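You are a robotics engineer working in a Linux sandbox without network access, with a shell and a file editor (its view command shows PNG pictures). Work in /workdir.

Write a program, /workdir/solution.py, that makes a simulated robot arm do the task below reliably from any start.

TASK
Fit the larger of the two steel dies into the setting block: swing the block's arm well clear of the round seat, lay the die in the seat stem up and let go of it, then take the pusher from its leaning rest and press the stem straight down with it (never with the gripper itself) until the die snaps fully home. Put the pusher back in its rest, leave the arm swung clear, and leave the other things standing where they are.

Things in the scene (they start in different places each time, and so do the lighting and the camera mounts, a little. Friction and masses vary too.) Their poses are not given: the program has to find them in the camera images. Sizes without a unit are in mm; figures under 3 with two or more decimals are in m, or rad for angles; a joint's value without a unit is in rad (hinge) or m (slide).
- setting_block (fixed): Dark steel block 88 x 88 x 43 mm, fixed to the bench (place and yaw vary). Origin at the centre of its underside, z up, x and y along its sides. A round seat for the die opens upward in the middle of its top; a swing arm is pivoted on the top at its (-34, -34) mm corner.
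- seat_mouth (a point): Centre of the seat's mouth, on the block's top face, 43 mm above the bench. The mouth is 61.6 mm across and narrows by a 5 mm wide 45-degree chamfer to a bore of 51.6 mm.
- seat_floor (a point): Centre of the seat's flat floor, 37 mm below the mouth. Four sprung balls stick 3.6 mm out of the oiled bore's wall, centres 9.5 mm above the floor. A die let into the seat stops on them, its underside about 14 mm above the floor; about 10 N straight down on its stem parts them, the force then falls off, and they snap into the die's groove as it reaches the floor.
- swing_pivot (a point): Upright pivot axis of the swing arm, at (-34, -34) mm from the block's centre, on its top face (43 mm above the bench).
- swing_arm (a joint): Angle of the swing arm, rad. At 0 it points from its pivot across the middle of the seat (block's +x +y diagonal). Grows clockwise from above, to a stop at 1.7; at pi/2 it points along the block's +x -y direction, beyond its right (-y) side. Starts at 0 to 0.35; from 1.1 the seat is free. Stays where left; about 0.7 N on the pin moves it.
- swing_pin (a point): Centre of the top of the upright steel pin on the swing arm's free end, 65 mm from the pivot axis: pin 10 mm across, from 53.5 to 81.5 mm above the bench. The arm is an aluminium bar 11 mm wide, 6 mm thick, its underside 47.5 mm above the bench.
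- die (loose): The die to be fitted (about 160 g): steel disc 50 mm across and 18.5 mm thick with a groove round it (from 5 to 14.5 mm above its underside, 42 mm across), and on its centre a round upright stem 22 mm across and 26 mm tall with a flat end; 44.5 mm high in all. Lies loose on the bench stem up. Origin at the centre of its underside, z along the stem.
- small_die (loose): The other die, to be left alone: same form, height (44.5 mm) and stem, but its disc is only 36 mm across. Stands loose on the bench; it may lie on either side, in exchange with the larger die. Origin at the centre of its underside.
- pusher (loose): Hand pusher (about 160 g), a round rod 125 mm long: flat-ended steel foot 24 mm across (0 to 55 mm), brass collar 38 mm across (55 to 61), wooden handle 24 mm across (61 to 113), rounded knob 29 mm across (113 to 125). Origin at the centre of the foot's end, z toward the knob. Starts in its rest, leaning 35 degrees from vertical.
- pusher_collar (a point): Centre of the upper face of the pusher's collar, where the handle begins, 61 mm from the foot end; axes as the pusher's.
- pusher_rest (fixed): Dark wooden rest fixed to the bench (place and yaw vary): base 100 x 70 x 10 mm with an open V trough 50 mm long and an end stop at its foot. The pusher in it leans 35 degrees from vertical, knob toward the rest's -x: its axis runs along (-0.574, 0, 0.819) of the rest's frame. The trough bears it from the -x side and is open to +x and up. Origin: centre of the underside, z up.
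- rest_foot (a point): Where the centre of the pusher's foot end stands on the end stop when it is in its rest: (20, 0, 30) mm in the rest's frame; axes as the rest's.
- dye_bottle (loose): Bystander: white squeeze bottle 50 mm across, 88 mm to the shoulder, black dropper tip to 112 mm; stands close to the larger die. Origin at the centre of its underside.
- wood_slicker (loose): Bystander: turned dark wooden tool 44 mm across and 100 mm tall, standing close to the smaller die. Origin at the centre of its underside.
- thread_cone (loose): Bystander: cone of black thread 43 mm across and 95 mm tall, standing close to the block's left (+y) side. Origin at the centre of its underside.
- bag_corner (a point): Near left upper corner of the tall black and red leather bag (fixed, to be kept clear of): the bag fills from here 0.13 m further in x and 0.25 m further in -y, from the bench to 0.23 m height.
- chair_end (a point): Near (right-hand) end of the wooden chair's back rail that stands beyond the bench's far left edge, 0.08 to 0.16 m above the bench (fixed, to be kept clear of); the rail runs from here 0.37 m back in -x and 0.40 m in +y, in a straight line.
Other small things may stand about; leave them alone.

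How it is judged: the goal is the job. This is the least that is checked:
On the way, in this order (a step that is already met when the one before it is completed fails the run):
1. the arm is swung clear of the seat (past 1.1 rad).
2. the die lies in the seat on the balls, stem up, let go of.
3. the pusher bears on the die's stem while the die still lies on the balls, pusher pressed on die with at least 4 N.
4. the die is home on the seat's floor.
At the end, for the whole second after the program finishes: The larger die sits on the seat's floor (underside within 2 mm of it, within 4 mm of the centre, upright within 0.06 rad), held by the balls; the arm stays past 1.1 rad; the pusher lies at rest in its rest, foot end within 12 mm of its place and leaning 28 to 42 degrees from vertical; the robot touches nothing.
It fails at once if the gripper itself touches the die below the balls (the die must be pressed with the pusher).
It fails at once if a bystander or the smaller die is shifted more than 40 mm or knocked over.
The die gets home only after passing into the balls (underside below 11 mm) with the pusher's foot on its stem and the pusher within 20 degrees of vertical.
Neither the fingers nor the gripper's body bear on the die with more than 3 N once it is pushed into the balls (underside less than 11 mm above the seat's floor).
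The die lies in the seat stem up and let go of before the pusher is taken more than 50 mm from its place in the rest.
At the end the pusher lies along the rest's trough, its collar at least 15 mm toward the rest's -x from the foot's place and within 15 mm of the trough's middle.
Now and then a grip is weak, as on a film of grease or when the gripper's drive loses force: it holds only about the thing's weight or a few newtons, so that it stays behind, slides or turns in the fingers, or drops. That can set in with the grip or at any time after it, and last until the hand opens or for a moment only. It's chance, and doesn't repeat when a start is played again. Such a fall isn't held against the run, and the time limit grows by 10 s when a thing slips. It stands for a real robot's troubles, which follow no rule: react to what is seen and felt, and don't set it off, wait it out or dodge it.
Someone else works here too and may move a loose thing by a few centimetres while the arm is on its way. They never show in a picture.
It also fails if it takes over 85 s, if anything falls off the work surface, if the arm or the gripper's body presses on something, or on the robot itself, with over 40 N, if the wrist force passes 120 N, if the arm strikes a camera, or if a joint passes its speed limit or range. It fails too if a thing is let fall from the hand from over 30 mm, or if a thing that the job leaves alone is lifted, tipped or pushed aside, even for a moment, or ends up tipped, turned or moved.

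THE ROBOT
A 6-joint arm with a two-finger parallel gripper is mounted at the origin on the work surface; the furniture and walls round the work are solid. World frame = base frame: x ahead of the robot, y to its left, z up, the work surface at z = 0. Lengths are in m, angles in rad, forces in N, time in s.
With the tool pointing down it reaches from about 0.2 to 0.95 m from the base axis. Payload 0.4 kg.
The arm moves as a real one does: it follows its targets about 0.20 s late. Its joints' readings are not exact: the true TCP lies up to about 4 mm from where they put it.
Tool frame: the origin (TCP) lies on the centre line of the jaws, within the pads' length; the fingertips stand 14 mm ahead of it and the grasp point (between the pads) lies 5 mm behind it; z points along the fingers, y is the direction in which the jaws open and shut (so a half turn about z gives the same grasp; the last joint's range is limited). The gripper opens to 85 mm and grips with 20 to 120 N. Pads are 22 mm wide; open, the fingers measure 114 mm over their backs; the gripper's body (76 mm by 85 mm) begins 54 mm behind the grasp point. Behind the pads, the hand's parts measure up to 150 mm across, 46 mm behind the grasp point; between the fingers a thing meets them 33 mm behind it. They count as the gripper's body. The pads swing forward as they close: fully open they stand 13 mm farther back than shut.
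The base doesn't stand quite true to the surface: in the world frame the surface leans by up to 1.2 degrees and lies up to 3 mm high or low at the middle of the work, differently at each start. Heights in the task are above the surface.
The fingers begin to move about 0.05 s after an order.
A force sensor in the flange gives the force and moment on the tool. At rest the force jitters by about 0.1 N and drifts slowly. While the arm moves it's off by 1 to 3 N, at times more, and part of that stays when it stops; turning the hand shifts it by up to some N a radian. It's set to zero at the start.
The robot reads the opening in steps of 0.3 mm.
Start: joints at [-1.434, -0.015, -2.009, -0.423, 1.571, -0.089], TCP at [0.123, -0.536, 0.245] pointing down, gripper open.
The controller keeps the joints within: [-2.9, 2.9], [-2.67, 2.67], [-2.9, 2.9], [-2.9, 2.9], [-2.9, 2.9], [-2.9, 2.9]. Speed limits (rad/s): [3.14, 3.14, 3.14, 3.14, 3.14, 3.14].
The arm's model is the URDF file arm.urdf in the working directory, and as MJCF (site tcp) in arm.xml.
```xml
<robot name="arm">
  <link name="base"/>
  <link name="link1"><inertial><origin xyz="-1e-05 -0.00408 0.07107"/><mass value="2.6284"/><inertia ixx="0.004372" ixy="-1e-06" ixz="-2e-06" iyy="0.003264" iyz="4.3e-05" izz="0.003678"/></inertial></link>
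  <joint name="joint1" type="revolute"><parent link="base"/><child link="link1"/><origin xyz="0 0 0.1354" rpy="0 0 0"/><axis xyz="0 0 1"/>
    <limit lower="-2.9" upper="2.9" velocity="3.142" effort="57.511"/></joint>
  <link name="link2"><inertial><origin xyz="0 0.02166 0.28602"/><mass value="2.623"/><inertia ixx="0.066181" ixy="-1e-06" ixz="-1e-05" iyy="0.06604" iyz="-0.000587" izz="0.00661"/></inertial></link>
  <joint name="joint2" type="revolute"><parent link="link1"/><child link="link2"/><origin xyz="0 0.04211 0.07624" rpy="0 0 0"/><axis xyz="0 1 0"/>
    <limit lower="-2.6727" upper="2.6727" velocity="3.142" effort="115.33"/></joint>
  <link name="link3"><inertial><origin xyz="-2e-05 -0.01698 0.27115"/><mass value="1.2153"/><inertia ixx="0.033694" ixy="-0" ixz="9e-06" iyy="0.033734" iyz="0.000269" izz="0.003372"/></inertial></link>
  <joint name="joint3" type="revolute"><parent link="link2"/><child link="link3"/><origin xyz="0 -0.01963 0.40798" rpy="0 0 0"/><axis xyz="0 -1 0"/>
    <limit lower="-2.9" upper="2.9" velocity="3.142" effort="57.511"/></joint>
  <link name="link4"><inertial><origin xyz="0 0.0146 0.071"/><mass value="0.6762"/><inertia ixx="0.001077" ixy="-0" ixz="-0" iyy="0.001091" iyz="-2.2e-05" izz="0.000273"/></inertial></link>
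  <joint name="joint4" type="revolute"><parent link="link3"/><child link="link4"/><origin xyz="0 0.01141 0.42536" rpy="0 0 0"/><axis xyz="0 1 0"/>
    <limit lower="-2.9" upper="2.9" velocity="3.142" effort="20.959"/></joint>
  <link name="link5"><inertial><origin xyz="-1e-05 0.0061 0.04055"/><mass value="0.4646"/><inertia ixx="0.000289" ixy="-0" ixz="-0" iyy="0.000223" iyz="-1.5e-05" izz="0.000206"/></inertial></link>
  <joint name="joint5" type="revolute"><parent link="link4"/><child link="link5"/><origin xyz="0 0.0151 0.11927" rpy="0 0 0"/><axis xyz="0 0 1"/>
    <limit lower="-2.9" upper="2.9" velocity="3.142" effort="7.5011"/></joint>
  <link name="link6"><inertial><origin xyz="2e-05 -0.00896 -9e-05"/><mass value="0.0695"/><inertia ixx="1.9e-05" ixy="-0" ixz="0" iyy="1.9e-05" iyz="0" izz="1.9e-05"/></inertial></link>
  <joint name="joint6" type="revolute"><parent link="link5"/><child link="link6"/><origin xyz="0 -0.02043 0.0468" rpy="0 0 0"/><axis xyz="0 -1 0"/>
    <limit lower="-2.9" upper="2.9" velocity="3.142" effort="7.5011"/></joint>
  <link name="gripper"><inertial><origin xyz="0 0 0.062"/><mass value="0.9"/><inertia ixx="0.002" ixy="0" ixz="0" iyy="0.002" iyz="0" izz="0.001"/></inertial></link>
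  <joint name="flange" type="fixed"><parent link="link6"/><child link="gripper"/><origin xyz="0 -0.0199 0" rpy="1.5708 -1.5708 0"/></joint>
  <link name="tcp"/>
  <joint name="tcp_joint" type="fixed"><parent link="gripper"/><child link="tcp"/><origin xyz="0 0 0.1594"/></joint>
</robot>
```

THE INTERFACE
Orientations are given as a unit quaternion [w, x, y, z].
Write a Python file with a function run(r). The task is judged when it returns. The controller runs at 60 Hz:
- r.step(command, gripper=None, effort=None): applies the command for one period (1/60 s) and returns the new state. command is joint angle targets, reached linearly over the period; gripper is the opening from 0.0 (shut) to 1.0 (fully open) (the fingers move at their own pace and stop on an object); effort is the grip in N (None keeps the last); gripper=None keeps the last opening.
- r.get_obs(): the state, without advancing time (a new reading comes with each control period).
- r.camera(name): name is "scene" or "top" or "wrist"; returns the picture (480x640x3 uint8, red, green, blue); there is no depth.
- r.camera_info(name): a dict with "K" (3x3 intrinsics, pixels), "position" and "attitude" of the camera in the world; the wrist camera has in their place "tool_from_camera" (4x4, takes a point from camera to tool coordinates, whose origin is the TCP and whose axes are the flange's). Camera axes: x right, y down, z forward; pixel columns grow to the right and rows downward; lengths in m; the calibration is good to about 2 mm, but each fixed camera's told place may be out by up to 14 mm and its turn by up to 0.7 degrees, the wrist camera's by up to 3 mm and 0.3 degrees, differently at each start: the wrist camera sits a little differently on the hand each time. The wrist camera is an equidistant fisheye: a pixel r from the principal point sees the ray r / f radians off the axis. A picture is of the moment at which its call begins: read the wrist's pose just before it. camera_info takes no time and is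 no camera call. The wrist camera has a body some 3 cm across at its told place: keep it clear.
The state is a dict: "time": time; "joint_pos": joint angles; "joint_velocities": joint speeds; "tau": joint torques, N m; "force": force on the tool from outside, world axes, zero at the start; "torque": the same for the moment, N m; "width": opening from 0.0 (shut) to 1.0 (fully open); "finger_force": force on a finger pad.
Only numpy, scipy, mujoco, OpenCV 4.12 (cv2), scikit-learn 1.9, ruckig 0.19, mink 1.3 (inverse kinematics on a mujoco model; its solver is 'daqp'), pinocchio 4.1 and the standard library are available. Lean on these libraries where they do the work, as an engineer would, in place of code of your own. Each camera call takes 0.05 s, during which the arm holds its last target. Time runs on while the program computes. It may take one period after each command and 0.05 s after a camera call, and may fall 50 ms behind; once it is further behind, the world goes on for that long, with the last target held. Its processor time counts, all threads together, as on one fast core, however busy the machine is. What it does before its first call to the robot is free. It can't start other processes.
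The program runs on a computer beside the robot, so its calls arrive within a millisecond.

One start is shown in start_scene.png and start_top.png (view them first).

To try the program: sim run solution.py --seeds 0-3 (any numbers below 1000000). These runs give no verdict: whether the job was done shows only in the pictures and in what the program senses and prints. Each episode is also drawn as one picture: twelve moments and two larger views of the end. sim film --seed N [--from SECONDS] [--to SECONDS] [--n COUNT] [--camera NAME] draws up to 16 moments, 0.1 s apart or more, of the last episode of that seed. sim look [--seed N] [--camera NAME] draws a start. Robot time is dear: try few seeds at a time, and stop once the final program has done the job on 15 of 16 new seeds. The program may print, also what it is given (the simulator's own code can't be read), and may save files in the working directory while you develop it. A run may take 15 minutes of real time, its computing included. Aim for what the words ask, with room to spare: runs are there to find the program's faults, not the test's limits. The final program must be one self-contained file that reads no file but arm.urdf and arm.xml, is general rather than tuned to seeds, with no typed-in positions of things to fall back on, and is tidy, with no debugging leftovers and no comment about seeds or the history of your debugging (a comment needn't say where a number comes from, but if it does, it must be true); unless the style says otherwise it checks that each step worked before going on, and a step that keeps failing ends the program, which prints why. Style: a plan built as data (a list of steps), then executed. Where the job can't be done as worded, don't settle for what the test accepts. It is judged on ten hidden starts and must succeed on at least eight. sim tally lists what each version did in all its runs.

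View /workdir/start_scene.png

View /workdir/start_top.png

```bash
cd /workdir; ls -la; cat arm.xml; sim --help; nproc
```

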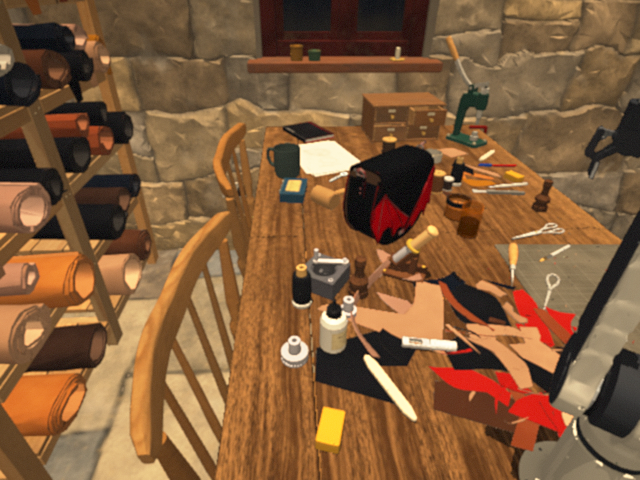

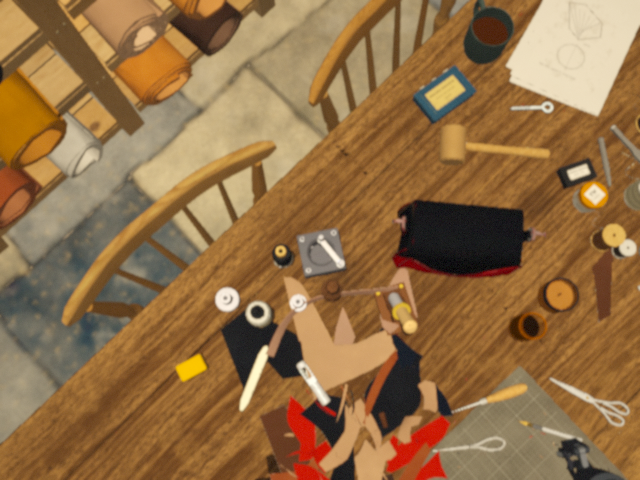

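```text
total 996
drwxr-xr-x  3 agent agent   4096 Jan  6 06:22 .
drwxr-xr-x 23 root  root    4096 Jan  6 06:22 ..
-rw-r--r--  1 agent agent   3029 Jan  1  1970 arm.urdf
-rw-r--r--  1 agent agent   2070 Jan  1  1970 arm.xml
drwxr-xr-x  2 agent agent   4096 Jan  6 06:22 pics
-rw-r--r--  1 agent agent 510176 Jan  1  1970 start_scene.png
-rw-r--r--  1 agent agent 486847 Jan  1  1970 start_top.png
<mujoco model="arm">
  <compiler angle="radian" eulerseq="XYZ"/>
  <worldbody>
    <body name="link1" pos="0 0 0.1354" euler="0 0 0">
      <joint name="joint1" axis="0 0 1" range="-2.9 2.9" armature="0.273"/>
      <inertial pos="-1e-05 -0.00408 0.07107" mass="2.6284" fullinertia="0.004372 0.003264 0.003678 -1e-06 -2e-06 4.3e-05"/>
      <body name="link2" pos="0 0.04211 0.07624" euler="0 0 0">
        <joint name="joint2" axis="0 1 0" range="-2.6727 2.6727" armature="0.505"/>
        <inertial pos="0 0.02166 0.28602" mass="2.623" fullinertia="0.066181 0.06604 0.00661 -1e-06 -1e-05 -0.000587"/>
        <body name="link3" pos="0 -0.01963 0.40798" euler="0 0 0">
          <joint name="joint3" axis="0 -1 0" range="-2.9 2.9" armature="0.174"/>
          <inertial pos="-2e-05 -0.01698 0.27115" mass="1.2153" fullinertia="0.033694 0.033734 0.003372 -0 9e-06 0.000269"/>
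          <body name="link4" pos="0 0.01141 0.42536" euler="0 0 0">
            <joint name="joint4" axis="0 1 0" range="-2.9 2.9" armature="0.0328"/>
            <inertial pos="0 0.0146 0.071" mass="0.6762" fullinertia="0.001077 0.001091 0.000273 -0 -0 -2.2e-05"/>
            <body name="link5" pos="0 0.0151 0.11927" euler="0 0 0">
              <joint name="joint5" axis="0 0 1" range="-2.9 2.9" armature="0.0101"/>
              <inertial pos="-1e-05 0.0061 0.04055" mass="0.4646" fullinertia="0.000289 0.000223 0.000206 -0 -0 -1.5e-05"/>
              <body name="link6" pos="0 -0.02043 0.0468" euler="0 0 0">
                <joint name="joint6" axis="0 -1 0" range="-2.9 2.9" armature="0.00369"/>
                <inertial pos="2e-05 -0.00896 -9e-05" mass="0.0695" fullinertia="1.9e-05 1.9e-05 1.9e-05 -0 0 0"/>
                <body name="gripper" pos="0 -0.0199 0" euler="1.5708 -1.5708 0">
                  <inertial pos="0 0 0.062" mass="0.9" diaginertia="0.002 0.002 0.001"/>
                  <site name="tcp" pos="0 0 0.1594"/>
                </body>
              </body>
            </body>
          </body>
        </body>
      </body>
    </body>
  </worldbody>
</mujoco>usage: sim [-h] {run,look,film,tally} ...

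positional arguments:
  {run,look,film,tally}

options:
  -h, --help            show this help message and exit
4
```

```bash
cd /workdir; for c in run look film tally; do sim $c --help; done; ls pics; cat > probe.py <<'E'
import numpy as np, cv2
def run(r):
    print(r.get_obs())
    for n in ("scene","top","wrist"):
        print(n, r.camera_info(n))
        cv2.imwrite(f"p_{n}.png", r.camera(n)[...,::-1])
E
sim run probe.py --seeds 0; ls . pics
```

```text
usage: sim run [-h] [--seeds SEEDS] [--film] program

positional arguments:
  program

options:
  -h, --help     show this help message and exit
  --seeds SEEDS
  --film
usage: sim look [-h] [--seed SEED] [--camera CAMERA]

options:
  -h, --help       show this help message and exit
  --seed SEED
  --camera CAMERA
usage: sim film [-h] [--seed SEED] [--from START] [--to STOP] [--n N]
                [--camera CAMERA]

options:
  -h, --help       show this help message and exit
  --seed SEED
  --from START
  --to STOP
  --n N
  --camera CAMERA
usage: sim tally [-h] [program]

positional arguments:
  program

options:
  -h, --help  show this help message and exit
seed 0: ran (1.45 s)
  peaks (forces smoothed over 0.04 s; joint_speed as a share of its limit): {'wrist_N': 0.01, 'joint_speed': 0.0}
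  printed:
    {'time': 0.0, 'joint_pos': array([-1.43250339, -0.01507288, -2.00878567, -0.41884507,  1.5693179 ,
           -0.08921064]), 'joint_velocities': array([ 0.0007592 , -0.00084054, -0.00139284, -0.00121361, -0.00069384,
           -0.0001949 ]), 'tau': array([-3.57824862e-02, -1.66438591e+01,  1.63473230e+01, -2.86023775e+00,
            4.92521984e-04,  1.87801736e-03]), 'force': array([0., 0., 0.]), 'torque': array([-3.57479820e-05, -5.02985528e-04,  3.04261177e-04]), 'finger_force': 0.0, 'width': 1.001463700234192}
    scene {'K': array([[397.42894065,   0.        , 314.97048521],
           [  0.        , 397.42894065, 234.88018454],
           [  0.        ,   0.        ,   1.        ]]), 'position': array([0.07680677, 0.41955483, 0.5995484 ]), 'attitude': array([ 0.17177669, -0.28943144,  0.83129255, -0.44235158])}
    top {'K': array([[670.62780969,   0.        , 310.5204786 ],
           [  0.        , 670.62780969, 240.93327308],
           [  0.        ,   0.        ,   1.        ]]), 'position': array([ 0.33378727, -0.09385636,  1.43429774]), 'attitude': array([ 0.06792315, -0.70273352,  0.70552535, -0.06153077])}
    wrist {'K': array([[371.64829954,   0.        , 323.22623431],
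           [  0.        , 371.64829954, 243.47847473],
           [  0.        ,   0.        ,   1.        ]]), 'tool_from_camera': array([[-4.82121785e-04, -9.55826608e-01, -2.93930712e-01,
             7.57655135e-02],
           [ 9.99999749e-01, -6.13500849e-04,  3.54773309e-04,
             1.38198206e-02],
           [-5.19428510e-04, -2.93930467e-01,  9.55826664e-01,
            -1.28497117e-01],
           [ 0.00000000e+00,  0.00000000e+00,  0.00000000e+00,
             1.00000000e+00]])}
1 run
.:
arm.urdf
arm.xml
p_scene.png
p_top.png
p_wrist.png
pics
probe.py
start_scene.png
start_top.png

pics:
```

```bash
cd /workdir; for s in 1 2 3 4 5 6; do sim look --seed $s --camera top; done; sim look --seed 1; ls pics; python -c "import matplotlib; print('mpl')"
```

View /workdir/p_wrist.png

```text
picture: /workdir/pics/look_1.png
picture: /workdir/pics/look_2.png
picture: /workdir/pics/look_3.png
picture: /workdir/pics/look_4.png
picture: /workdir/pics/look_5.png
picture: /workdir/pics/look_6.png
picture: /workdir/pics/look_7.png
look_1.png
look_2.png
look_3.png
look_4.png
look_5.png
look_6.png
look_7.png
Traceback (most recent call last):
  File "<string>", line 1, in <module>
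    import matplotlib; print('mpl')
    ^^^^^^^^^^^^^^^^^
ModuleNotFoundError: No module named 'matplotlib'
```

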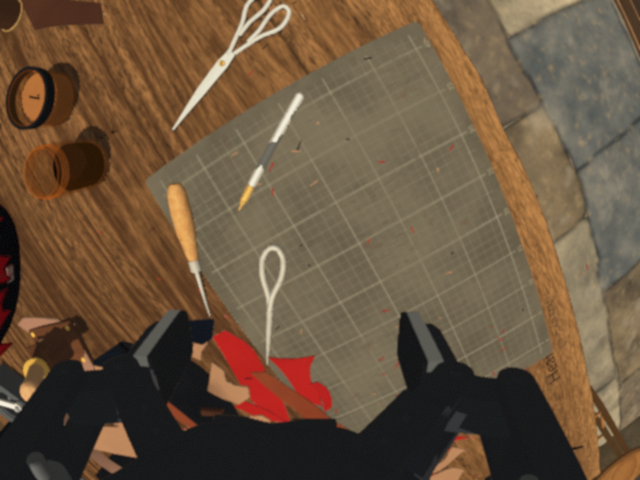

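```bash
cd /workdir; python -c "
import cv2,numpy as np
ims=[cv2.imread(f'pics/look_{i}.png') for i in range(1,7)]
print(ims[0].shape, cv2.imread('pics/look_7.png').shape)
c=[cv2.resize(i[170:390,170:470],None,fx=2,fy=2,interpolation=cv2.INTER_CUBIC) for i in ims]
cv2.imwrite('m.png',np.vstack([np.hstack(c[:3]),np.hstack(c[3:])]))"
```

View /workdir/m.png

```text
(480, 640, 3) (480, 640, 3)
```

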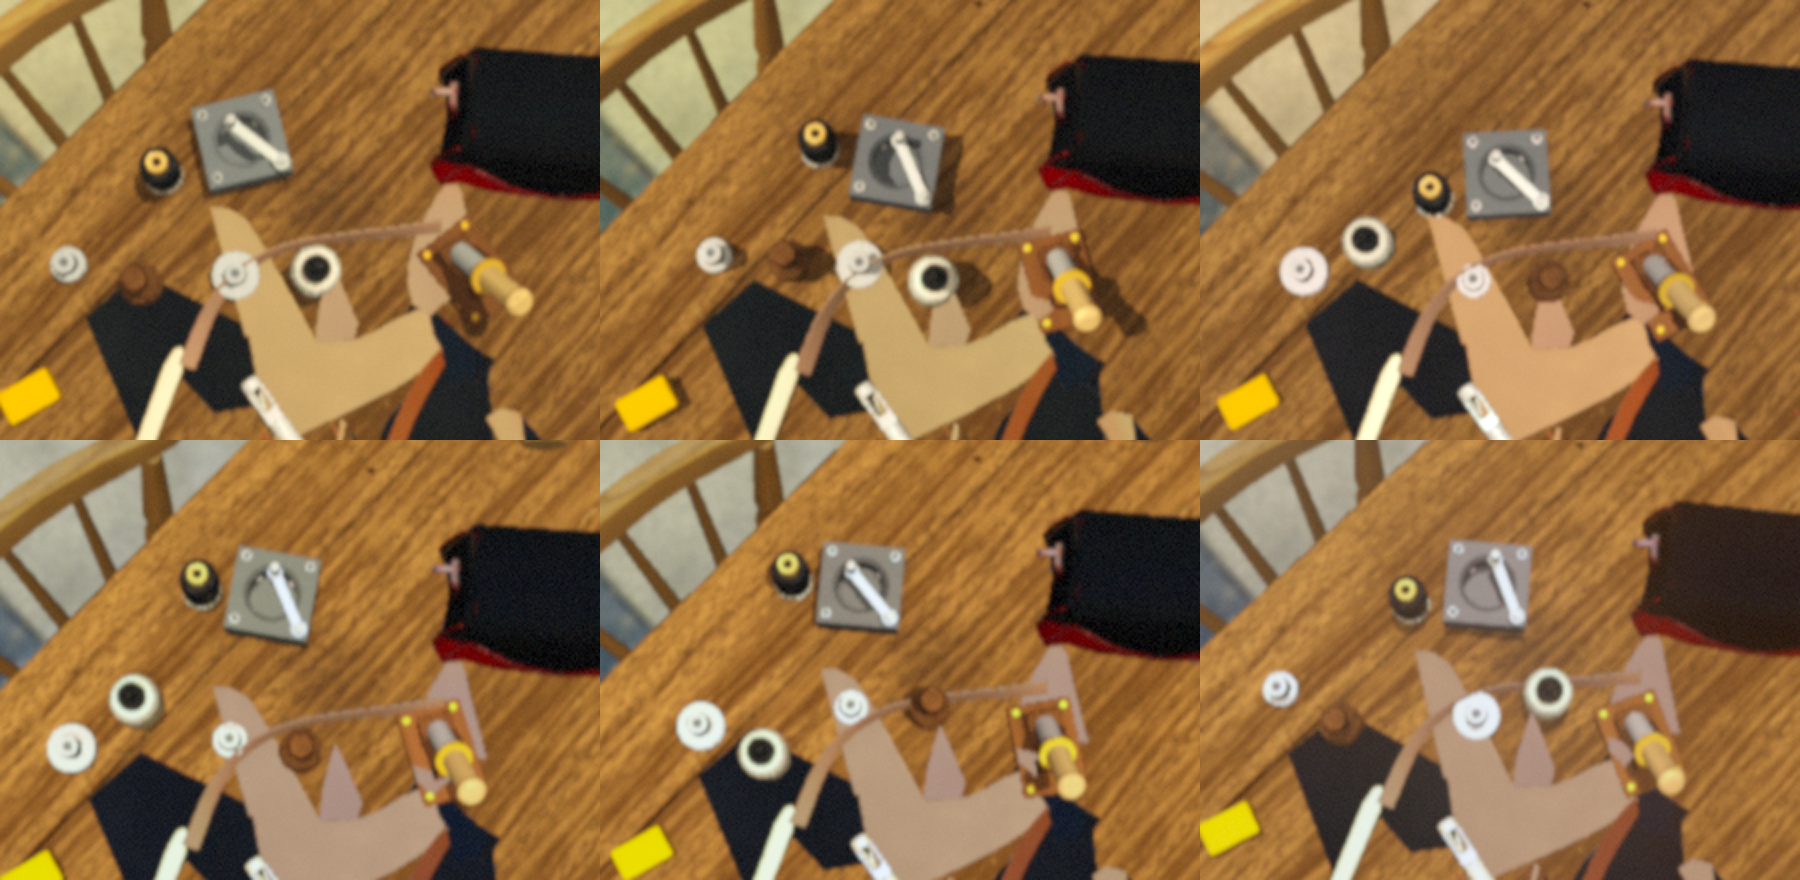

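```bash
cd /workdir; cat > t.py <<'E'
import numpy as np, mujoco
from scipy.spatial.transform import Rotation as Rot
K=np.array([[670.6,0,310.5],[0,670.6,240.9],[0,0,1]]);p=np.array([ 0.33378727, -0.09385636,  1.43429774]);R=Rot.from_quat([ 0.06792315, -0.70273352,  0.70552535, -0.06153077],scalar_first=True).as_matrix()
def bp(u,v,z):
    d=R@np.linalg.inv(K)@[u,v,1];return (p+d*(z-p[2])/d[2]).round(3)
for n,a in dict(block=(321,252,.043),die=(227,299,.02),die2=(297,302,.02),bottle=(258,314,.09),cone=(282,253,.09),slick=(332,290,.09),knob=(410,326,.13),foot=(393,297,.03),bag=(403,203,.23),bag2=(398,262,.23),bag3=(523,270,.23),chair=(272,148,.16),chair2=(68,320,.16)).items(): print(n,bp(*a))
m=mujoco.MjModel.from_xml_path('arm.xml');d=mujoco.MjData(m);d.qpos[:]=[-1.434, -0.015, -2.009, -0.423, 1.571, -0.089];mujoco.mj_forward(m,d);print(d.site_xpos,d.site_xmat.reshape(3,3).round(3),d.xpos.round(3))
E
python t.py
```

```text
block [ 0.568 -0.104  0.043]
die [0.472 0.095 0.02 ]
die2 [ 0.465 -0.053  0.02 ]
bottle [0.435 0.023 0.09 ]
cone [ 0.558 -0.024  0.09 ]
slick [ 0.482 -0.125  0.09 ]
knob [ 0.408 -0.274  0.13 ]
foot [ 0.474 -0.254  0.03 ]
bag [ 0.627 -0.254  0.23 ]
bag2 [ 0.517 -0.242  0.23 ]
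bag3 [ 0.502 -0.467  0.23 ]
chair [ 0.758 -0.007  0.16 ]
chair2 [0.42  0.378 0.16 ]
[[ 0.12326905 -0.53594022  0.24512191]] [[ 0.224 -0.975  0.   ]
 [-0.975 -0.224  0.   ]
 [-0.    -0.    -1.   ]] [[ 0.     0.     0.   ]
 [ 0.     0.     0.135]
 [ 0.042  0.006  0.212]
 [ 0.021  0.009  0.62 ]
 [ 0.086 -0.374  0.445]
 [ 0.117 -0.49   0.445]
 [ 0.123 -0.536  0.424]
 [ 0.123 -0.536  0.405]]
```

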